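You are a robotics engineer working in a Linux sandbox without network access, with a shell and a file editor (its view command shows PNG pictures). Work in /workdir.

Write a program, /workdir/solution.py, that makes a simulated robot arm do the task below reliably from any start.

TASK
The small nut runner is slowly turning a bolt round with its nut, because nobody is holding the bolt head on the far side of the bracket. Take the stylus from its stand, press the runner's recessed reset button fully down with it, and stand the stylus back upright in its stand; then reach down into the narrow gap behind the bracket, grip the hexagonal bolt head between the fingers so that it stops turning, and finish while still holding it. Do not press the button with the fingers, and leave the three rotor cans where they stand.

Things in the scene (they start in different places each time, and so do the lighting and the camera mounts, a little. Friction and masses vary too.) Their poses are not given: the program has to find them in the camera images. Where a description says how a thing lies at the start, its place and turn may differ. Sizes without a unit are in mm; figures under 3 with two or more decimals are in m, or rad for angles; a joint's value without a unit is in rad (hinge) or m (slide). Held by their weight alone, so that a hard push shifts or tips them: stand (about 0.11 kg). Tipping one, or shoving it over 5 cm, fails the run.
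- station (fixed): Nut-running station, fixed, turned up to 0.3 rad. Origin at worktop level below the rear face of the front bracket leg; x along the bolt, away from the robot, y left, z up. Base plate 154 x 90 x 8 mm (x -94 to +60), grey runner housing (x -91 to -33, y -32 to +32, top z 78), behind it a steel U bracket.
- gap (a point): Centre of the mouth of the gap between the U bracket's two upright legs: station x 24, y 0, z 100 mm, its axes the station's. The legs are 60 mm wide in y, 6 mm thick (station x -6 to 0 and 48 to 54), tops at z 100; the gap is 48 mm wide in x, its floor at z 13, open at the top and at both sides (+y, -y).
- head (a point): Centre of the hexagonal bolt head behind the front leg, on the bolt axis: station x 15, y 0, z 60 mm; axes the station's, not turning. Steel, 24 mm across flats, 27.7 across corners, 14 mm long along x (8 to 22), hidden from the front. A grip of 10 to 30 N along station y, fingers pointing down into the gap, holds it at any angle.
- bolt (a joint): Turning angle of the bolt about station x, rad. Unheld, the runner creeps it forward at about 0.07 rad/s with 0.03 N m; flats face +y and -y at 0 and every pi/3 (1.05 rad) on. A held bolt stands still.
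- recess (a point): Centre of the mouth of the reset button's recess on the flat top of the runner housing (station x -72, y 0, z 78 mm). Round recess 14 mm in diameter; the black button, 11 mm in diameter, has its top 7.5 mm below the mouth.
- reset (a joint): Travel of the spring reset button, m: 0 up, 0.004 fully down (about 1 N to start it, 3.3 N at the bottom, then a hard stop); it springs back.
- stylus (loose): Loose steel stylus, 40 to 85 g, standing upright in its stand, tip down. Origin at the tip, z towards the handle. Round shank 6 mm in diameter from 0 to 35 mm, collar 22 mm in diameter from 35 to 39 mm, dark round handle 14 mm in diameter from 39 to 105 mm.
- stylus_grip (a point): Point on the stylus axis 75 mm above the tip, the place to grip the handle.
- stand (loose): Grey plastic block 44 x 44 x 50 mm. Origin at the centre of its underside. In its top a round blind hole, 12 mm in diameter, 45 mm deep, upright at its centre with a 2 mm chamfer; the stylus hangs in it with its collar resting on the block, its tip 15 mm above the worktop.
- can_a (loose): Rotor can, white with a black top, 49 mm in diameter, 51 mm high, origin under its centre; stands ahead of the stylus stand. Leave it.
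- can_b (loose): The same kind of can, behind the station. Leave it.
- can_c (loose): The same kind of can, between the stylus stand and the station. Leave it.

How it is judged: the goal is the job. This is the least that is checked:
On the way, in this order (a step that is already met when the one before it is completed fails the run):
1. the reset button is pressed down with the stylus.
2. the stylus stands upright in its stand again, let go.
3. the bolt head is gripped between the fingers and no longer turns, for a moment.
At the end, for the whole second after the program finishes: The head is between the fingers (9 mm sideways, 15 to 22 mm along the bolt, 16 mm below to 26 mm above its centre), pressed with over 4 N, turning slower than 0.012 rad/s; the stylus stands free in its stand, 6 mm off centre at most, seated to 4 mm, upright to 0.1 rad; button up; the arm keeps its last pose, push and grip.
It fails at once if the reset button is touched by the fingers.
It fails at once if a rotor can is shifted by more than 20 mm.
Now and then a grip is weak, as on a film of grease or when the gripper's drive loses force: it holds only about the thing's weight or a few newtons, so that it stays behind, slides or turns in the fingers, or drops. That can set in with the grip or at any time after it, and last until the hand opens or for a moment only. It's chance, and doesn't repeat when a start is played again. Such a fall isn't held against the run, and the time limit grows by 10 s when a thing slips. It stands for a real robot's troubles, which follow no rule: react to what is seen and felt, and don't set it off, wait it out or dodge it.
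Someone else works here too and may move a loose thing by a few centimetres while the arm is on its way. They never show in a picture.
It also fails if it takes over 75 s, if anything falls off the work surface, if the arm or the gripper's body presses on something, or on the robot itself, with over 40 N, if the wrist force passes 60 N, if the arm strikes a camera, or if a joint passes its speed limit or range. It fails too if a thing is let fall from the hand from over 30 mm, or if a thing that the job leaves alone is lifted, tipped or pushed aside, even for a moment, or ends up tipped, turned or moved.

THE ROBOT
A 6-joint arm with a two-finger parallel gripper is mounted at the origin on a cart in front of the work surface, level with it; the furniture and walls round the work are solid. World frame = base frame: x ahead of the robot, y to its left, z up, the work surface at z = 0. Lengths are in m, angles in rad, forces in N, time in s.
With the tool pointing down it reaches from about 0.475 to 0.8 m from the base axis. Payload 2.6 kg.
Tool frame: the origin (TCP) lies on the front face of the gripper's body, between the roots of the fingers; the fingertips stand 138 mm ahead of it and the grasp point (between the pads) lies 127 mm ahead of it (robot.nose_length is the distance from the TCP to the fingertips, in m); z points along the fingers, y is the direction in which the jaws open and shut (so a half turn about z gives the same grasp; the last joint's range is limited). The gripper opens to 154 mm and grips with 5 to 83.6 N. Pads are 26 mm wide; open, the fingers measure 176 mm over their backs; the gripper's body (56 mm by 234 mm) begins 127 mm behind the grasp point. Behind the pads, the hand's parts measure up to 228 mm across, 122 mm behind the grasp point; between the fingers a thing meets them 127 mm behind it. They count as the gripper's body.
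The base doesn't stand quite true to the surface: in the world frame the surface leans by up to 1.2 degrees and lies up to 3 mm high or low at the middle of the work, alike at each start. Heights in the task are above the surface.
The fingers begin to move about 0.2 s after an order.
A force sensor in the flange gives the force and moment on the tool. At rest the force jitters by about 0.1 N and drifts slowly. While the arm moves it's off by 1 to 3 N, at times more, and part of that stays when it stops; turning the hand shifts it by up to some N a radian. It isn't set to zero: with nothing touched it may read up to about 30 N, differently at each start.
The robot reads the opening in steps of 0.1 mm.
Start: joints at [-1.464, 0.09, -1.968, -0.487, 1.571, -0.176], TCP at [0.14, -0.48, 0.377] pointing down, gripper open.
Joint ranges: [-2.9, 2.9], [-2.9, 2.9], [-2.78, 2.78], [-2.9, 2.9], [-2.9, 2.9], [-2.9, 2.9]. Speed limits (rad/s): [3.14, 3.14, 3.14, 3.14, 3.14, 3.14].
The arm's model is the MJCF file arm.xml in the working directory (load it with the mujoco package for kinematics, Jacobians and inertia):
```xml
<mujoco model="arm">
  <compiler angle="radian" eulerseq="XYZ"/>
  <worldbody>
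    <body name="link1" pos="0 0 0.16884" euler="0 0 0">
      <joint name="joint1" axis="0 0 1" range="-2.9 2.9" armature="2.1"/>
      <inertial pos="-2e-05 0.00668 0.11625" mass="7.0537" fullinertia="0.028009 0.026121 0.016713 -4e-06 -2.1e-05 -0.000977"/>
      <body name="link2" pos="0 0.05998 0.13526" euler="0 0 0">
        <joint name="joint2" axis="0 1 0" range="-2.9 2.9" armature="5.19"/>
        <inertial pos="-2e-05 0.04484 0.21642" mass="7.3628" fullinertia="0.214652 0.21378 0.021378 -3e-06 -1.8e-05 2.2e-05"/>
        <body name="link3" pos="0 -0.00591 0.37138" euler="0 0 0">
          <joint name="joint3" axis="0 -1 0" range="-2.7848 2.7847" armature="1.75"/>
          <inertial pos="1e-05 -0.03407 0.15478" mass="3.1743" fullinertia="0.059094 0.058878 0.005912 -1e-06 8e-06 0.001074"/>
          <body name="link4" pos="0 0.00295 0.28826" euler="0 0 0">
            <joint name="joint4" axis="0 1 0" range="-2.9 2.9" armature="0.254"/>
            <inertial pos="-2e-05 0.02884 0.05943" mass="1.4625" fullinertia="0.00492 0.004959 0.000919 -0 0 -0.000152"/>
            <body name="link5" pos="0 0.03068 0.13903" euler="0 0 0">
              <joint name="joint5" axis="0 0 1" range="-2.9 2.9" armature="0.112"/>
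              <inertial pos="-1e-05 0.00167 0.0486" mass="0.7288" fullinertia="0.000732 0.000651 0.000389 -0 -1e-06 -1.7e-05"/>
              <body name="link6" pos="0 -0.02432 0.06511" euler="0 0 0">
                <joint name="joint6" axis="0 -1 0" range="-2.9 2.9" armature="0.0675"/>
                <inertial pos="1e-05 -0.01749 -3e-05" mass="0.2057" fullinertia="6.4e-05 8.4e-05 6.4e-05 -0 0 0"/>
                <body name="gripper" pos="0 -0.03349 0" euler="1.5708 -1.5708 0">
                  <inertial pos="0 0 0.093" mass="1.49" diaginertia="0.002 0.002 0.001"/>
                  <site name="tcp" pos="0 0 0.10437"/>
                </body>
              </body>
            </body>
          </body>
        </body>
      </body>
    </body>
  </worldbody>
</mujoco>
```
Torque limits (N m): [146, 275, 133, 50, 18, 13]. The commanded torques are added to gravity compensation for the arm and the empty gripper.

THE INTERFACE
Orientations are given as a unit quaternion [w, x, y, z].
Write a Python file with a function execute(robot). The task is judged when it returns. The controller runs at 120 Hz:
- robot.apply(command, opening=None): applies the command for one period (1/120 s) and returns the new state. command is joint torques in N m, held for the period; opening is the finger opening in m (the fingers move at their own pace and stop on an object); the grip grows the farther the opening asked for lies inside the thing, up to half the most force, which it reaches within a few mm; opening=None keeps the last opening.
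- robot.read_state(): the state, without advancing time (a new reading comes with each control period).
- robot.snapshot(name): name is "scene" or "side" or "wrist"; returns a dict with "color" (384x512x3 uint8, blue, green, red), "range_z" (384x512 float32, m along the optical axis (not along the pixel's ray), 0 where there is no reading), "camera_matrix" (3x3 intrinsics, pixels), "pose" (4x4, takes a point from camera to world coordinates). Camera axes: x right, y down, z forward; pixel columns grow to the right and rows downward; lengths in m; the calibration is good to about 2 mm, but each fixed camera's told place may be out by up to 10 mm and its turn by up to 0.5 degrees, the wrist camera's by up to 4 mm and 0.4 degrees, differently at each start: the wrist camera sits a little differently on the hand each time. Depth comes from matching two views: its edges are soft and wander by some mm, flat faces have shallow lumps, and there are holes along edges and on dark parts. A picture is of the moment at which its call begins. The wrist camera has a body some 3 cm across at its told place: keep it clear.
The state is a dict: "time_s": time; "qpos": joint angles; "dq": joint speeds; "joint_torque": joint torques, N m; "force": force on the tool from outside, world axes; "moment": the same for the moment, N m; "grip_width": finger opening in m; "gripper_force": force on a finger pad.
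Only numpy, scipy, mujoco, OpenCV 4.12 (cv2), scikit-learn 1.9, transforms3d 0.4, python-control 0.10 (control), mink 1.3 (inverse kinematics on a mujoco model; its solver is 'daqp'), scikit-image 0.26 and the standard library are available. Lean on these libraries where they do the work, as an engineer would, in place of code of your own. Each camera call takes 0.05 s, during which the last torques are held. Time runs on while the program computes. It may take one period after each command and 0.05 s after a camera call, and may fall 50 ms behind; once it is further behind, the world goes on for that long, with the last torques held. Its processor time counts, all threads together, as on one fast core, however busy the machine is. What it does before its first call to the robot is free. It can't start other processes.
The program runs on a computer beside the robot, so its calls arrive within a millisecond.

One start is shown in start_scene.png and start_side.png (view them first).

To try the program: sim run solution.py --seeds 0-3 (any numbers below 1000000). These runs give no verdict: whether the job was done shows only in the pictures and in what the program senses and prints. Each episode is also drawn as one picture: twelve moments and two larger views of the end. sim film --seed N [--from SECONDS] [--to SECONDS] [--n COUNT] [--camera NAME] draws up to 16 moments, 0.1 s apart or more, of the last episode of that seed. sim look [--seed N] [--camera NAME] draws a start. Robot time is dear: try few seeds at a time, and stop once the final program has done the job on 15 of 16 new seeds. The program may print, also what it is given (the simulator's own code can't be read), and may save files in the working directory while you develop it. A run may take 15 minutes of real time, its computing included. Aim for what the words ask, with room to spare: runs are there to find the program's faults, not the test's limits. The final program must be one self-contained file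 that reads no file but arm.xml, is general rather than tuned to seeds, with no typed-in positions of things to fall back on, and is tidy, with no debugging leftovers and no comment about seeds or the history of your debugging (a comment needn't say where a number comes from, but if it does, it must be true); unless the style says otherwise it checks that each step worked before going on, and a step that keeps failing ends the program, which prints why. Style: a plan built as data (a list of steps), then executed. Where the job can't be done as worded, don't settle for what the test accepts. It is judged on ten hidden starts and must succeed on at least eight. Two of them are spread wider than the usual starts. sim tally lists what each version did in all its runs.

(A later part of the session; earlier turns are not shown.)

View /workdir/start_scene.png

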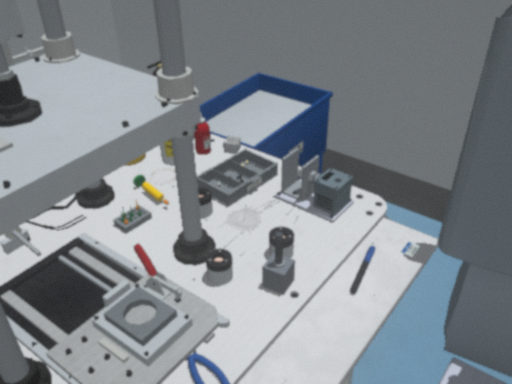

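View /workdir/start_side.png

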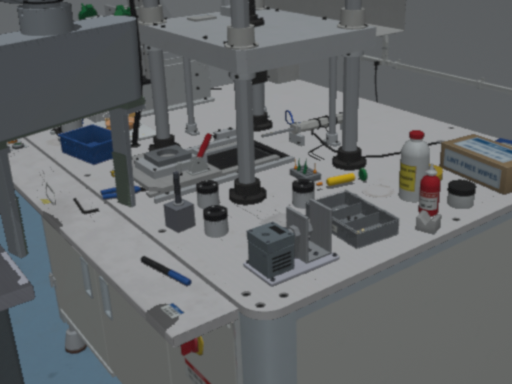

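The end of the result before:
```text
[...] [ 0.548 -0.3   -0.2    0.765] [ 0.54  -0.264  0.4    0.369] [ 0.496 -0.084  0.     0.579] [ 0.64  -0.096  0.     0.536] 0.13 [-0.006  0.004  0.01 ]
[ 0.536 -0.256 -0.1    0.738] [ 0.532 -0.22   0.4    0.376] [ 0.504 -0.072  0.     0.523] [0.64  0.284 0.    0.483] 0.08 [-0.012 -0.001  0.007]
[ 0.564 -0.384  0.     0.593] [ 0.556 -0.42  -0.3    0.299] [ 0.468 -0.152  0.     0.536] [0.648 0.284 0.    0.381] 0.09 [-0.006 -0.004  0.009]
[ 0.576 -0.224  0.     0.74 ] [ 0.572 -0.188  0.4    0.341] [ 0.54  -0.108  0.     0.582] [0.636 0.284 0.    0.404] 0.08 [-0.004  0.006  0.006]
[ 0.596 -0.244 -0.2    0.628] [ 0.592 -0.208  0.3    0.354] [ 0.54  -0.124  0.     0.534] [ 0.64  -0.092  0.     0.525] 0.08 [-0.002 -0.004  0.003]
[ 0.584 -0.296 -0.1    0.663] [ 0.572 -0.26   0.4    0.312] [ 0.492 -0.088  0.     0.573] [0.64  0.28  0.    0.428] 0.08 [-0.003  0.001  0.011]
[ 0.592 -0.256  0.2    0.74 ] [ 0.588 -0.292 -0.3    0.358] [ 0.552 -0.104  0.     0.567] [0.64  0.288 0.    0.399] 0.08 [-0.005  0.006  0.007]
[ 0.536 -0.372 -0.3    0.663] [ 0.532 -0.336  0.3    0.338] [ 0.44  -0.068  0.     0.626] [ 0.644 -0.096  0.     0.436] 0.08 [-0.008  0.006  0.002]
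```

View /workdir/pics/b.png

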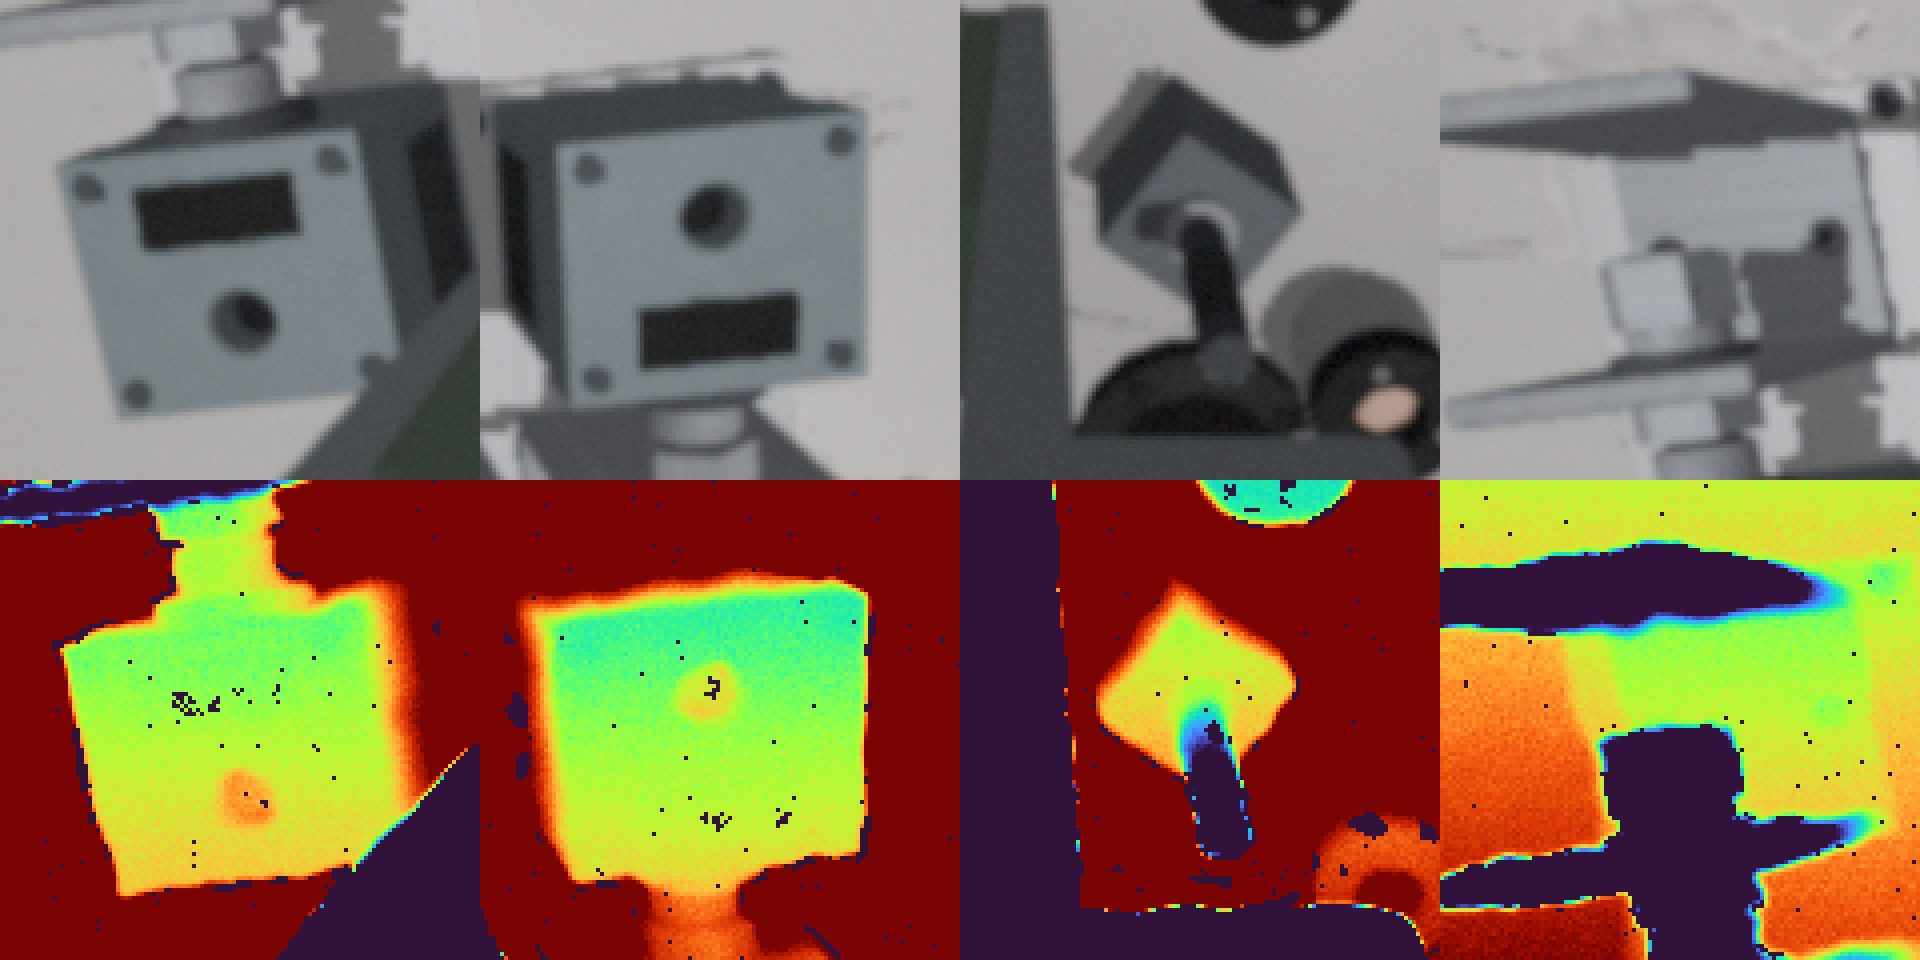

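```bash
cd /workdir; cat > solution.py <<'E'
"""Press the nut runner's reset button with the stylus, put the stylus back, hold the bolt head.

Lengths are in m, angles in rad, forces in N. Poses are 4x4 matrices in the bench frame: the
world frame leaned and raised onto the measured work surface.
"""
from collections import Counter, deque
from dataclasses import dataclass
from typing import Callable

import cv2
import mink
import mujoco
import numpy as np
from scipy.interpolate import CubicSpline
from scipy.ndimage import map_coordinates
from scipy.optimize import minimize
from scipy.spatial import cKDTree
from scipy.spatial.transform import Rotation

DT = 1 / 120
UP = np.array([0.0, 0.0, 1.0])

# Hand, along the tool's z from the TCP.
GRASP_DEPTH = 0.127
FINGERTIP_DEPTH = 0.1385

# Station, in its own frame.
HOUSING_TOP = 0.078
RECESS = np.array([-0.072, 0.0, HOUSING_TOP])
BUTTON_DOWN = 0.0115                          # fully pressed button, below the recess mouth
HEAD_GRIP = np.array([0.021, 0.0, 0.056])     # pads over the head, clear of both legs

# Stand and stylus; heights on the stylus are from its tip.
STAND_TOP = 0.050
TIP_SEATED = 0.015
STYLUS_GRIP = 0.075
HANDLE = 0.014


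class StepFailed(Exception):
    """A step's check failed. `remedy` lists the steps to do before it is tried again."""

    def __init__(self, reason, remedy=()):
        super().__init__(reason)
        self.remedy = list(remedy)


# ---------------------------------------------------------------------------------- geometry

def pose(position=(0, 0, 0), rotvec=(0, 0, 0)):
    T = np.eye(4)
    T[:3, :3] = Rotation.from_rotvec(rotvec).as_matrix()
    T[:3, 3] = position
    return T


def transform(T, points):
    return np.asarray(points) @ T[:3, :3].T + T[:3, 3]


def heading(T):
    return np.arctan2(T[1, 0], T[0, 0])


def hand_down(point, yaw):
    """Tool pose with the fingers down, the grasp point at `point`, the camera towards `yaw`."""
    return pose(point, yaw * UP) @ pose((0, 0, GRASP_DEPTH), (np.pi, 0, 0))


def raised(T, height):
    return pose(height * UP) @ T


def backed_off(T, distance):
    return T @ pose(-distance * UP)


def box_distance(points, low, high):
    d = np.maximum(np.subtract(low, points), points - np.asarray(high))
    return np.linalg.norm(np.maximum(d, 0), axis=-1) + np.minimum(d.max(axis=-1), 0)


def segment_distance(points, a, b):
    along = np.clip((points - a) @ (b - a) / np.dot(b - a, b - a), 0, 1)
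    return np.linalg.norm(points - a - along[..., None] * (b - a), axis=-1)


# ------------------------------------------------------------------------------------ vision

class View:
    """One colour and depth picture with the camera's pose."""

    def __init__(self, shot, camera_pose):
        self.grey = cv2.cvtColor(shot["color"], cv2.COLOR_BGR2GRAY).astype(np.float32)
        self.depth = shot["range_z"]
        self.K = shot["camera_matrix"]
        self.pose = camera_pose

    def cloud(self, step=2):
        """Measured points, less the smeared ones along depth edges."""
        spread = cv2.morphologyEx(self.depth, cv2.MORPH_GRADIENT, np.ones((3, 3)))
        v, u = np.nonzero((spread < 0.025 * self.depth)[::step, ::step])
        v, u = v * step, u * step
        rays = np.c_[u, v, np.ones(len(u))] @ np.linalg.inv(self.K).T
        return transform(self.pose, rays * self.depth[v, u, None])

    def project(self, points):
        p = (points - self.pose[:3, 3]) @ self.pose[:3, :3] @ self.K.T
        p = p.astype(np.float32)
        return p[..., 0] / p[..., 2], p[..., 1] / p[..., 2], p[..., 2]

    def beyond(self, points):
        """How far behind each point of a 2-D array the seen surface lies; NaN if unknown."""
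        u, v, z = self.project(points)
        depth = cv2.remap(self.depth, u, v, cv2.INTER_NEAREST)
        return np.where(depth > 0, depth - z, np.nan)

    def brightness(self, points):
        u, v, _ = self.project(points)
        return cv2.remap(self.grey, u, v, cv2.INTER_LINEAR)


def surface_frame(points):
    """Frame on the dominant near-level plane within the arm's reach."""
    reach = np.hypot(points[:, 0], points[:, 1])
    points = points[(abs(points[:, 2]) < 0.03) & (reach > 0.475) & (reach < 0.85)]
    if len(points) < 200:
        raise StepFailed("the work surface is not in view")
    A = np.c_[points[:, :2], np.ones(len(points))]
    plane = np.array([0, 0, np.median(points[:, 2])])
    for tolerance in (0.012, 0.008, 0.005, 0.003, 0.002, 0.002):
        near = abs(A @ plane - points[:, 2]) < tolerance
        plane = np.linalg.lstsq(A[near], points[near, 2], rcond=None)[0]
    return pose(plane[2] * UP, (plane[1], -plane[0], 0))


def rectangle(x0, x1, width):
    return lambda p: box_distance(p, (x0, -width / 2), (x1, width / 2))


def disc(radius):
    return lambda p: np.linalg.norm(p, axis=-1) - radius


def bracket_legs(p):
    return np.minimum(rectangle(-0.008, 0.002, 0.06)(p), rectangle(0.046, 0.056, 0.06)(p))


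# Horizontal sections through things: (height, signed distance to the section, weight).
STATION_SHAPE = [(HOUSING_TOP, rectangle(-0.091, -0.033, 0.064), 1), (0.09, bracket_legs, 1)]
STAND_SHAPE = [(STAND_TOP, rectangle(-0.022, 0.022, 0.044), 1)]
HANDLE_SHAPE = [(height, disc(HANDLE / 2), 1 / 3) for height in (0.08, 0.096, 0.112)]


def level_grid(xs, ys, height):
    x, y = np.meshgrid(xs, ys)
    return np.dstack([x, y, np.full_like(x, height)])


def match_shape(views, shape, xs, ys, yaws, tolerance, rim):
    """Score (yaw, y, x) in -1..1: surface seen on each section and free space round its rim."""
    cell = xs[1] - xs[0]
    span = np.arange(-round(0.11 / cell), round(0.11 / cell) + 1) * cell
    offsets = level_grid(span, span, 0)
    score = np.zeros((len(yaws), len(ys), len(xs)), np.float32)
    for height, distance, weight in shape:
        gaps = np.array([view.beyond(level_grid(xs, ys, height)) for view in views])
        solid = np.float32(np.mean(abs(gaps) < tolerance, 0) - np.mean(gaps >= tolerance, 0))
        for i, yaw in enumerate(yaws):
            d = distance(transform(pose(rotvec=-yaw * UP), offsets)[..., :2])
            inside, outside = d <= 0, (d > rim[0]) & (d < rim[1])
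            kernel = np.float32(inside / inside.sum() - outside / outside.sum())
            score[i] += weight * cv2.filter2D(solid, -1, kernel, borderType=cv2.BORDER_CONSTANT)
    return score / (2 * sum(weight for _, _, weight in shape))


def best_match(score, xs, ys, yaws):
    a, i, j = np.unravel_index(score.argmax(), score.shape)
    return pose((xs[j], ys[i], 0), yaws[a] * UP), score.max()


def rectangle_outline(x0, x1, width):
    """Rows of (x, y, normal x, normal y) along a rectangle."""
    xs, ys = np.linspace(x0 + 0.003, x1 - 0.003, 20), np.linspace(-1, 1, 20) * (width / 2 - 0.003)
    return np.array([(x, side * width / 2, 0, side) for x in xs for side in (-1, 1)]
                    + [(x, y, side, 0) for y in ys for x, side in ((x0, -1), (x1, 1))])


def circle_outline(x, radius):
    angles = np.linspace(0, 2 * np.pi, 32, endpoint=False)
    normals = np.c_[np.cos(angles), np.sin(angles)]
    return np.c_[(x, 0) + radius * normals, normals]


HOUSING_OUTLINE = np.vstack([rectangle_outline(-0.091, -0.033, 0.064),
                             circle_outline(RECESS[0], 0.007), circle_outline(RECESS[0], 0.007)])
STAND_OUTLINE = rectangle_outline(-0.022, 0.022, 0.044)


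def fit_top_face(view, guess, height, section, outline):
    """Refine a thing's pose by its flat top: height from depth, the rest from colour edges.

    Returns the pose and the share of the outline that lies on a visible edge.
    """
    local = transform(np.linalg.inv(guess), view.cloud())
    top = local[(section(local[:, :2]) < -0.004) & (abs(local[:, 2] - height) < 0.008), 2]
    if len(top) < 20:
        return guess, 0.0
    centre = (outline[:, :2].min(0) + outline[:, :2].max(0)) / 2
    frame = guess @ pose((*centre, np.median(top)))

    cell, half = 0.0005, 110
    span = np.arange(-half, half + 1) * cell
    grid = transform(frame, level_grid(span, span, 0))
    image = cv2.GaussianBlur(np.log(view.brightness(grid) + 15), (0, 0), 1.0)
    visible = 1 - cv2.dilate(np.float32(view.beyond(grid) < -0.02), np.ones((7, 7)))
    gy, gx = np.gradient(image) * visible

    def contrast(shifts, turn):
        R = pose(rotvec=turn * UP)[:2, :2]
        at = ((outline[:, :2] - centre) @ R.T + shifts[..., None, :]) / cell + half
        at, normals = [at[..., 1], at[..., 0]], outline[:, 2:] @ R.T
        return abs(map_coordinates(gx, at, order=1) * normals[:, 0]
                   + map_coordinates(gy, at, order=1) * normals[:, 1])

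    def merit(shifts, turn):
        return np.sqrt(contrast(shifts, turn) + 0.005).mean(-1)

    steps = np.arange(-5, 6) * 0.001
    shifts = level_grid(steps, steps, 0)[..., :2].reshape(-1, 2)
    turns = np.linspace(-0.15, 0.15, 9)
    table = np.array([merit(shifts, turn) for turn in turns])
    a, i = np.unravel_index(table.argmax(), table.shape)
    start = np.r_[shifts[i], turns[a]]
    x, y, turn = minimize(lambda p: -merit(p[:2], p[2]), start, method="Nelder-Mead", options={
        "initial_simplex": start + np.vstack([np.zeros(3), np.diag([5e-4, 5e-4, 0.02])]),
        "maxfev": 70}).x
    found = frame @ pose((x, y, 0), turn * UP) @ pose((*-centre, -height))
    return found, np.mean(contrast(np.array([x, y]), turn) > 0.012)


def find_near(view, guess, radius, shape, yaws, outline):
    """Find a thing within `radius` of `guess` in a close view: (pose, shape score, edge share)."""
    span = np.arange(-radius - 0.11, radius + 0.11, 0.002)
    xs, ys = guess[0, 3] + span, guess[1, 3] + span
    score = match_shape([view], shape, xs, ys, yaws, 0.006, (0.003, 0.010))
    score[:, np.hypot(*np.meshgrid(span, span)) > radius] = -1
    rough, quality = best_match(score, xs, ys, yaws)
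    found, edges = fit_top_face(view, rough, *shape[0][:2], outline)
    return found, quality, edges


# --------------------------------------------------------------------------------------- arm

class Arm:
    """Kinematics and computed-torque tracking with friction compensation."""

    BANDWIDTH = 21.0
    DRY_FRICTION = np.array([11.0, 17.0, 8.4, 3.2, 1.1, 0.8])
    VISCOUS_FRICTION = np.array([6.0, 10.0, 3.6, 1.2, 0.5, 0.4])
    TORQUE_LIMIT = 0.8 * np.array([146, 275, 133, 50, 18, 13])
    JOINT_LIMIT = np.array([2.84, 2.84, 2.72, 2.84, 2.84, 2.84])

    def __init__(self, robot):
        self.model = mujoco.MjModel.from_xml_path("arm.xml")
        self.model.opt.gravity[:] = 0
        self.data = mujoco.MjData(self.model)
        self.configuration = mink.Configuration(self.model)
        self.task = mink.FrameTask("tcp", "site", position_cost=1.0, orientation_cost=1.0)
        self.bench = np.eye(4)
        self.robot = robot
        self.state = robot.read_state()
        self.q, self.dq, self.integral = self.state["qpos"].copy(), np.zeros(6), np.zeros(6)
        self.opening = self.state["grip_width"]
        self.forces = deque([self.state["force"]], maxlen=24)

    def fk(self, q):
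        self.data.qpos[:] = q
        mujoco.mj_kinematics(self.model, self.data)
        T = pose(self.data.site_xpos[0])
        T[:3, :3] = self.data.site_xmat[0].reshape(3, 3)
        return np.linalg.solve(self.bench, T)

    def joint_centres(self, q):
        self.fk(q)
        return transform(np.linalg.inv(self.bench), self.data.xpos[1:7])

    def ik(self, T, q):
        """Joint angles near `q` for tool pose `T`, or None if it is out of reach or range."""
        self.configuration.update(q)
        self.task.set_target(mink.SE3.from_matrix(self.bench @ T))
        for _ in range(15):
            if np.linalg.norm(self.task.compute_error(self.configuration)) < 2e-6:
                q = self.configuration.q.copy()
                return q if np.all(abs(q) < self.JOINT_LIMIT) else None
            step = mink.solve_ik(self.configuration, [self.task], 1.0, "daqp", 1e-8)
            self.configuration.integrate_inplace(step / max(1.0, abs(step).max() / 0.6), 1.0)
        return None

    def reach(self, T):
        """Elbow-up joint angles for a tool pose anywhere in the work area, or None."""
        azimuth = np.arctan2(T[1, 3], T[0, 3]) - 0.12
        roll = (azimuth - heading(T) + np.pi) % (2 * np.pi) - np.pi
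        return self.ik(T, np.array([azimuth, 0.2, -2.0, -0.63, np.pi / 2, np.clip(roll, -2.8, 2.8)]))

    @property
    def tool(self):
        return self.fk(self.state["qpos"])

    @property
    def target(self):
        return self.fk(self.q)

    @property
    def width(self):
        return self.state["grip_width"]

    def force(self, samples=4):
        return np.mean(list(self.forces)[-samples:], axis=0)

    def _apply(self, torque):
        self.state = self.robot.apply(np.clip(torque, -self.TORQUE_LIMIT, self.TORQUE_LIMIT),
                                      self.opening)
        self.forces.append(self.state["force"])

    def tick(self, q):
        """Track joint reference `q` for one control period."""
        dq = (q - self.q) / DT
        ddq = np.clip((dq - self.dq) / DT, -12, 12)
        self.q, self.dq = q, dq
        w, error = self.BANDWIDTH, q - self.state["qpos"]
        self.integral = np.clip(self.integral + error * DT * w / 5, -0.01, 0.01)
        self.data.qpos[:], self.data.qvel[:] = self.state["qpos"], dq
        self.data.qacc[:] = ddq + w * w * (error + self.integral) + 1.6 * w * (dq - self.state["dq"])
        mujoco.mj_inverse(self.model, self.data)
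        friction = 0.9 * self.DRY_FRICTION * np.tanh((dq + 5 * error) / 0.008)
        self._apply(self.data.qfrc_inverse + friction + self.VISCOUS_FRICTION * dq)

    def hold(self, seconds):
        for _ in range(round(seconds / DT)):
            self.tick(self.q)

    def rest(self):
        """Leave the arm standing on its joint friction, so that looking and thinking are safe."""
        self.integral[:] = 0
        self._apply(np.zeros(6))

    def follow(self, path, speed=0.45, guard=None):
        """Move smoothly through joint waypoints. Returns False if `guard` stopped the move."""
        path = np.array(path)
        spline = CubicSpline(np.linspace(0, 1, len(path)), path)
        tips = np.array([transform(self.fk(q), FINGERTIP_DEPTH * UP) for q in path])
        length = np.linalg.norm(np.diff(tips, axis=0), axis=1).max() * (len(path) - 1)
        turn = abs(np.diff(path, axis=0)).max() * (len(path) - 1)
        duration = max(1.875 * length / speed, 1.875 * turn / 2.3,
                       np.sqrt(5.8 * length / 1.2), np.sqrt(5.8 * turn / 6), 0.2)
        phase, rate = 0.0, 1.0
        while phase < 1 and rate > 0:
            if rate < 1 or (guard and guard()):
                rate -= 1 / 8
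            phase = min(1.0, phase + rate * DT / duration)
            self.tick(spline(phase ** 3 * (10 - 15 * phase + 6 * phase ** 2)))
        self.hold(0.15)
        return rate == 1

    def line(self, goal, q=None):
        """Joint waypoints of a straight move (with little turning) to `goal`, or None."""
        path = [self.q if q is None else q]
        start = self.fk(path[0])
        shift = goal[:3, 3] - start[:3, 3]
        turn = Rotation.from_matrix(start[:3, :3].T @ goal[:3, :3]).as_rotvec()
        for u in np.linspace(0, 1, 3 + int(np.linalg.norm(shift) / 0.03))[1:]:
            path.append(self.ik(pose(u * shift) @ start @ pose(rotvec=u * turn), path[-1]))
            if path[-1] is None:
                return None
        return path

    def move(self, goal, speed=0.3, guard=None):
        path = self.line(goal)
        if path is None:
            raise StepFailed("a straight move leaves the arm's reach")
        return self.follow(path, speed, guard)

    def nudge(self, shift):
        """Shift the reference by a small vector in one control period."""
        q = self.ik(pose(shift) @ self.target, self.q)
        self.tick(self.q if q is None else q)

    def feel_down(self, distance, force, speed):
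        """Creep down until pushed back with `force`. Returns False if `distance` ran out first."""
        zero = self.force(16)[2]
        for _ in range(round(distance / speed / DT)):
            if self.force()[2] - zero > force:
                return True
            self.nudge(-speed * DT * UP)
        return False

    def bump_guard(self, limit):
        zero = self.force(16)
        return lambda: np.linalg.norm(self.force() - zero) > limit

    def set_fingers(self, opening):
        """Order an opening and wait until the fingers have come to rest."""
        self.opening = opening
        self.hold(0.3)
        for _ in range(20):
            before = self.width
            self.hold(0.08)
            if abs(self.width - before) < 0.00015:
                break


# --------------------------------------------------------------------------------------- job

class Job:
    """What is known about the scene, and the looks and moves that the steps share."""

    def __init__(self, robot):
        self.robot = robot
        self.arm = Arm(robot)
        self.camera_place = np.zeros(3)     # the wrist camera's told place in the tool frame
        self.camera_error = np.zeros(3)     # correction to that place
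        self.fixed_error = {}               # correction to each fixed camera's pose
        self.obstacles = np.empty((0, 3))   # points on tall furniture
        self.station = None
        self.stand = None
        self.grip = None                    # the held stylus in the tool frame

    def note(self, text):
        print(f"{self.arm.state['time_s']:5.1f} s  {text}")

    def look(self, name="wrist"):
        self.arm.rest()
        shot = self.robot.snapshot(name)
        told = np.linalg.solve(self.arm.bench, shot["pose"])
        if name != "wrist":
            return View(shot, self.fixed_error.get(name, np.eye(4)) @ told)
        tool = self.arm.tool
        self.camera_place = np.linalg.solve(tool, told)[:3, 3]
        return View(shot, pose(tool[:3, :3] @ self.camera_error) @ told)

    def clearance(self, q):
        """Least distance from the hand, its camera and the wrist to the tall furniture."""
        points, joints = self.obstacles, self.arm.joint_centres(q)
        local = transform(np.linalg.inv(self.arm.fk(q)), points)
        half_span = self.arm.opening / 2 + 0.012
        return min(np.min(d, initial=1.0) for d in (
            box_distance(local, (-0.028, -0.117, -0.095), (0.028, 0.117, 0.006)),
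            box_distance(local, (-0.013, -half_span, 0), (0.013, half_span, FINGERTIP_DEPTH)),
            np.linalg.norm(local - self.camera_place, axis=1) - 0.025,
            segment_distance(local, -0.10 * UP, -0.20 * UP) - 0.04,
            segment_distance(points, joints[3], joints[4]) - 0.06))

    def choose(self, options, enough=0.025):
        """The first option (a list of tool poses) with room to spare, else the roomiest."""
        best, most = None, 0.002
        for poses in options:
            solutions = [self.arm.reach(T) for T in poses]
            if any(q is None for q in solutions):
                continue
            room = min(map(self.clearance, solutions))
            if room > most:
                best, most = poses, room
            if room > enough:
                break
        if best is None:
            raise StepFailed("there is no pose in reach that keeps the hand clear of the furniture")
        self.note(f"room {most:.3f} yaw {heading(best[0]):.2f}")
        return best

    def travel(self, goal, guard=None):
        """Move across the bench, swerving towards the base if furniture is near the direct way."""
        start, end = self.arm.q, self.arm.reach(goal)
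        if end is None:
            raise StepFailed("a pose is out of reach")
        phases = np.linspace(0, 1, 13)
        direct = [self.arm.fk(start + u * (end - start)) for u in phases]
        for T, u in zip(direct, phases):
            T[:3, 3] = (1 - u) * direct[0][:3, 3] + u * goal[:3, 3]
        enough = min(0.025, self.clearance(start) - 0.003, self.clearance(end) - 0.003)
        for swerve in (0.0, 0.04, 0.08, 0.12, 0.16):
            path = [self.arm.ik(pose((-swerve * np.sin(np.pi * u), 0, 0)) @ T,
                                start + u * (end - start)) for T, u in zip(direct, phases)]
            if all(q is not None and self.clearance(q) > enough for q in path):
                return self.arm.follow(path, guard=guard)
        raise StepFailed("there is no clear way past the furniture")

    def poses_over(self, points):
        """Fingers-down poses at `points` with the camera on the base's side, away from furniture."""
        return self.choose([hand_down(p, np.pi + turn) for p in points]
                           for turn in (0.2, 0.1, 0.3, 0.0, 0.45, 0.6, 0.9))

    def find_stand(self, shape, radius=0.07):
        yaws = np.arange(0, np.pi / 2, np.pi / 16)
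        found, quality, edges = find_near(self.look(), self.stand, radius, shape, yaws, STAND_OUTLINE)
        self.note(f"stand {found[:3, 3].round(4)} {heading(found):.2f} {quality:.2f} {edges:.2f}")
        return found

    def tool_for_tip(self, point):
        """Tool pose that puts the held stylus's tip at `point` without turning the hand."""
        tool = self.arm.target
        return pose(point - (tool @ self.grip)[:3, 3]) @ tool


# ------------------------------------------------------------------------------------- steps

def survey(job):
    """Find the station, the stylus and the tall furniture roughly with the fixed cameras."""
    views, tall = [], []
    job.fixed_error = {}
    job.look()
    for name in ("scene", "side"):
        view = job.look(name)
        job.fixed_error[name] = np.linalg.inv(surface_frame(view.cloud(3)))
        view.pose = job.fixed_error[name] @ view.pose
        views.append(view)
        points = view.cloud()
        tall.append(points[box_distance(points, (0.35, -0.7, 0.14), (0.85, 0.5, 0.8)) < 0])
    tall = np.vstack(tall)
    tall = tall[cKDTree(tall).query(tall, 5)[0][:, -1] < 0.012]
    job.obstacles = tall[np.unique(np.round(tall / 0.008), axis=0, return_index=True)[1]]

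    xs, ys = np.arange(0.3, 0.85, 0.004), np.arange(-0.6, 0.6, 0.004)
    yaws = np.linspace(-0.5, 0.5, 11)
    score = match_shape(views, STATION_SHAPE, xs, ys, yaws, 0.012, (0.008, 0.02))
    job.station, station_quality = best_match(score, xs, ys, yaws)
    score = match_shape(views, STAND_SHAPE + HANDLE_SHAPE, xs, ys, [0], 0.012, (0.008, 0.02))
    overhead = cKDTree(job.obstacles[:, :2]).query(level_grid(xs, ys, 0)[..., :2],
                                                   distance_upper_bound=0.025)[0]
    score[:, np.isfinite(overhead)] = -1
    job.stand, stand_quality = best_match(score, xs, ys, [0])
    job.note(f"survey {job.station[:2, 3]} {station_quality:.2f} {job.stand[:2, 3]} {stand_quality:.2f} {len(job.obstacles)}")
    if min(station_quality, stand_quality) < 0.3:
        raise StepFailed("the fixed cameras do not show both the station and the stylus")


def measure_station(job):
    """See the housing from two opposite hand turns: gives its pose and the camera's offset."""
    arm = job.arm
    arm.opening = 0.11
    spot = transform(job.station, RECESS) + 0.085 * UP
    stops = [job.choose([hand_down(spot, yaw)] for yaw in (0.0, -0.3, -0.6))[0],
             job.poses_over([spot])[0]]
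    sights, surfaces, tools = [], [], []
    job.camera_error = np.zeros(3)
    for stop in stops:
        job.travel(stop)
        view = job.look()
        surfaces.append(surface_frame(view.cloud(3)))
        view.pose = np.linalg.solve(surfaces[-1], view.pose)
        found, quality, edges = find_near(view, job.station, 0.03, STATION_SHAPE,
                                          heading(job.station) + np.linspace(-0.2, 0.2, 5), HOUSING_OUTLINE)
        sights.append(surfaces[-1] @ found)
        tools.append(arm.tool)
        job.note(f"station {transform(sights[-1], RECESS).round(4)} {heading(found):.3f} {found[2,3]:.4f} {quality:.2f} {edges:.2f} {surfaces[-1][:3,2].round(4)}")
    recesses = [transform(T, RECESS) for T in sights]
    job.camera_error[:2] = np.linalg.solve((tools[0] - tools[1])[:2, :2], (recesses[1] - recesses[0])[:2])
    recess = np.mean([p + T[:3, :3] @ job.camera_error for p, T in zip(recesses, tools)], axis=0)
    lean = Rotation.from_matrix([T[:3, :3] for T in surfaces]).mean().as_rotvec()
    station = pose(recess, lean) @ pose(rotvec=np.mean([heading(T) for T in sights]) * UP) @ pose(-RECESS)
    bench = pose(rotvec=lean)
    bench = bench @ pose(np.linalg.solve(bench, station)[2, 3] * UP)
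    arm.bench = arm.bench @ bench
    station = np.linalg.solve(bench, station)
    shift = (station - job.station)[:3, 3]
    job.station, job.stand, job.obstacles = station, pose(shift) @ job.stand, job.obstacles + shift
    job.fixed_error = {name: pose(shift) @ T @ bench for name, T in job.fixed_error.items()}
    job.note(f"camera error {job.camera_error.round(4)} shift {shift.round(4)} bench {arm.bench[:3,2:].T.round(4)}")


def take_stylus(job):
    arm = job.arm
    arm.opening = 0.07
    job.travel(job.poses_over([job.stand[:3, 3] + 0.165 * UP])[0])
    job.stand = job.find_stand(STAND_SHAPE + HANDLE_SHAPE)
    tip = job.stand[:3, 3] + TIP_SEATED * UP
    hover, grasp = job.poses_over([tip + 0.13 * UP, tip + STYLUS_GRIP * UP])
    job.travel(hover)
    job.find_stand(STAND_SHAPE + HANDLE_SHAPE)
    arm.opening = 0.05
    if not arm.move(grasp, 0.15, arm.bump_guard(8)):
        raise StepFailed("bump")
    job.look()
    arm.set_fingers(0.006)
    job.grip = np.linalg.solve(arm.tool, pose(tip, heading(grasp) * UP))
    job.note(f"width {arm.width} {arm.state['gripper_force']} {job.grip[:3,3]}")
    job.look()
    arm.move(raised(grasp, 0.1))
    job.look(); job.look("scene"); job.look("side")


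def press_reset(job):
    arm = job.arm
    recess = transform(job.station, RECESS)
    job.travel(job.poses_over([recess + (0.04 + STYLUS_GRIP) * UP])[0])
    job.look(); job.look("scene"); job.look("side")
    arm.move(job.tool_for_tip(recess + 0.005 * UP))
    job.look()
    felt = arm.feel_down(0.005 + BUTTON_DOWN + 0.004, 8, 0.012)
    arm.hold(0.3)
    job.note(f"press {felt} {((arm.tool @ job.grip)[:3, 3] - recess).round(4)}")
    job.look()
    arm.move(raised(arm.target, 0.05))
    job.look()


def return_stylus(job):
    arm = job.arm
    top = job.stand[:3, 3] + STAND_TOP * UP
    job.travel(job.poses_over([top + (0, -0.045, 0.06 + STYLUS_GRIP)])[0])
    job.stand = job.find_stand(STAND_SHAPE)
    top = job.stand[:3, 3] + STAND_TOP * UP
    arm.move(job.tool_for_tip(top + 0.04 * UP))
    job.find_stand(STAND_SHAPE)
    arm.move(job.tool_for_tip(top + 0.008 * UP))
    job.find_stand(STAND_SHAPE)
    felt = arm.feel_down(0.008 + 0.035 + 0.004, 5, 0.02)
    job.note(f"seat {felt} {((arm.tool @ job.grip)[:3, 3] - top).round(4)}")
    arm.set_fingers(0.05)
    arm.opening = 0.07
    arm.move(raised(arm.target, 0.075))
    job.find_stand(STAND_SHAPE + HANDLE_SHAPE)


def hold_bolt(job):
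    arm = job.arm
    arm.opening = 0.05
    grips = (job.station @ pose(HEAD_GRIP, (roll, 0, 0)) @ hand_down((0, 0, 0), 0)
             for roll in (0, 0.12, -0.12, 0.24, -0.24, 0.36, -0.36))
    above, grip = job.choose([backed_off(T, 0.1), T] for T in grips)
    job.travel(above)
    job.look()
    if not arm.move(grip, 0.12, arm.bump_guard(10)):
        raise StepFailed("bump")
    job.look()
    zero = arm.force(16)
    arm.set_fingers(0.032)
    for i in range(300):
        arm.opening = max(0.018, arm.opening - 0.008 * DT)
        side = grip[:3, 1]
        push = (arm.force() - zero) @ side
        arm.nudge(side * np.clip(0.0005 * np.sign(push) * max(abs(push) - 2, 0), -0.005, 0.005) * DT)
    job.look()
    arm.hold(1.5)
    job.look()
    job.note(f"bolt {arm.width} {arm.state['gripper_force']} {arm.force()-zero}")


PLAN = [survey, measure_station, take_stylus, press_reset, return_stylus, hold_bolt]


def execute(robot):
    cv2.setNumThreads(0)
    job = Job(robot)
    for step in PLAN:
        step(job)
E
cat > dev/rec_tail.py <<'E'

import pickle, traceback, hashlib, time as _time
_execute = execute
class _Rec:
    def __init__(s, r): s.r=r; s.log=[]; s.pics=[]; s.job=None
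    def read_state(s): return s.r.read_state()
    def apply(s, tau, op=None):
        st=s.r.apply(tau,op); a=s.job.arm
        s.log.append(np.r_[st['time_s'],a.q,st['qpos'],tau,st['force'],st['grip_width'],st['gripper_force'],op]); return st
    def snapshot(s, n):
        d=s.r.snapshot(n); j=s.job
        import sys; f=sys._getframe(); names=[]
        while f: names.append(f.f_code.co_name); f=f.f_back
        s.pics.append(dict(name=n,shot=d,state=j.arm.state,bench=j.arm.bench.copy(),tool=j.arm.tool,cam=j.camera_error.copy(),grip=j.grip,stand=j.stand,station=j.station,fixed=dict(j.fixed_error),where=names[2:5])); return d
_Job=Job
def execute(robot):
    global Job
    rec=_Rec(robot)
    class J(_Job):
        def __init__(s,r): super().__init__(r); rec.job=s
    Job=J
    try: _execute(rec)
    except Exception: traceback.print_exc(file=__import__('sys').stdout)
    finally:
        tag=hashlib.md5([p for p in rec.pics if p['name']=='scene'][0]['shot']['pose'].tobytes()).hexdigest()[:5]; print('TAG',tag)
        pickle.dump((np.array(rec.log),rec.pics,rec.job.obstacles),open('/workdir/data/r_%s.pkl'%tag,'wb'))
E
cat > dev/run.sh <<'E'
cd /workdir; cat solution.py $2 dev/rec_tail.py > dev/rec.py; sim run dev/rec.py --seeds $1
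E
sh dev/run.sh 0
```

```text
seed 0: ran (27.59 s, 0.39 s of it while the program computed)
  peaks (forces smoothed over 0.04 s; joint_speed as a share of its limit): {'wrist_N': 18.29, 'joint_speed': 0.73}
  printed:
      0.1 s  survey [ 0.58 -0.26] 0.59 [ 0.54  -0.124] 0.57 2404
      0.1 s  room 0.088 yaw 0.00
      0.1 s  room 0.108 yaw -2.94
      2.2 s  station [ 0.516  -0.27    0.0824] 0.114 0.0003 0.67 0.99 [ 0.0128 -0.0028  0.9999]
      4.8 s  station [ 0.5206 -0.268   0.0824] 0.123 0.0003 0.71 0.94 [0.0131 0.0059 0.9999]
      4.8 s  camera error [ 0.0024 -0.0008  0.    ] shift [ 0.0088 -0.0008  0.    ] bench [[1.300e-02 1.600e-03 9.999e-01]
     [1.000e-04 0.000e+00 1.070e-02]]
      4.8 s  room 0.044 yaw -2.94
      5.9 s  stand [ 5.412e-01 -1.241e-01  1.000e-04] 1.14 0.64 0.76
      5.9 s  room 0.041 yaw -2.94
      6.6 s  stand [ 0.5465 -0.1263  0.    ] 1.14 0.63 0.80
      8.2 s  width 0.0131 41.735542584210634 [ 0.00073134 -0.000283    0.20257945]
      9.2 s  room 0.109 yaw -2.94
     11.9 s  press True [ 0.0022 -0.0005 -0.    ]
     12.6 s  room 0.062 yaw -2.94
     13.5 s  stand [ 0.5407 -0.1302 -0.0007] 1.10 0.83 0.59
     14.2 s  stand [ 5.405e-01 -1.246e-01 -4.000e-04] 1.10 0.63 0.70
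     14.8 s  stand [ 5.397e-01 -1.243e-01 -3.000e-04] 1.11 0.58 0.65
     15.3 s  seat True [ 0.0008 -0.001   0.0003]
     16.7 s  stand [ 5.413e-01 -1.241e-01  1.000e-04] 1.15 0.65 0.80
     16.7 s  room 0.047 yaw 0.12
     26.2 s  bolt 0.026000000000000002 41.79033947174503 [-2.44442788  0.54580255  9.31202009]
    TAG f2906
seed 0 drawn, picture: /workdir/pics/film_18_0.png
1 run
```

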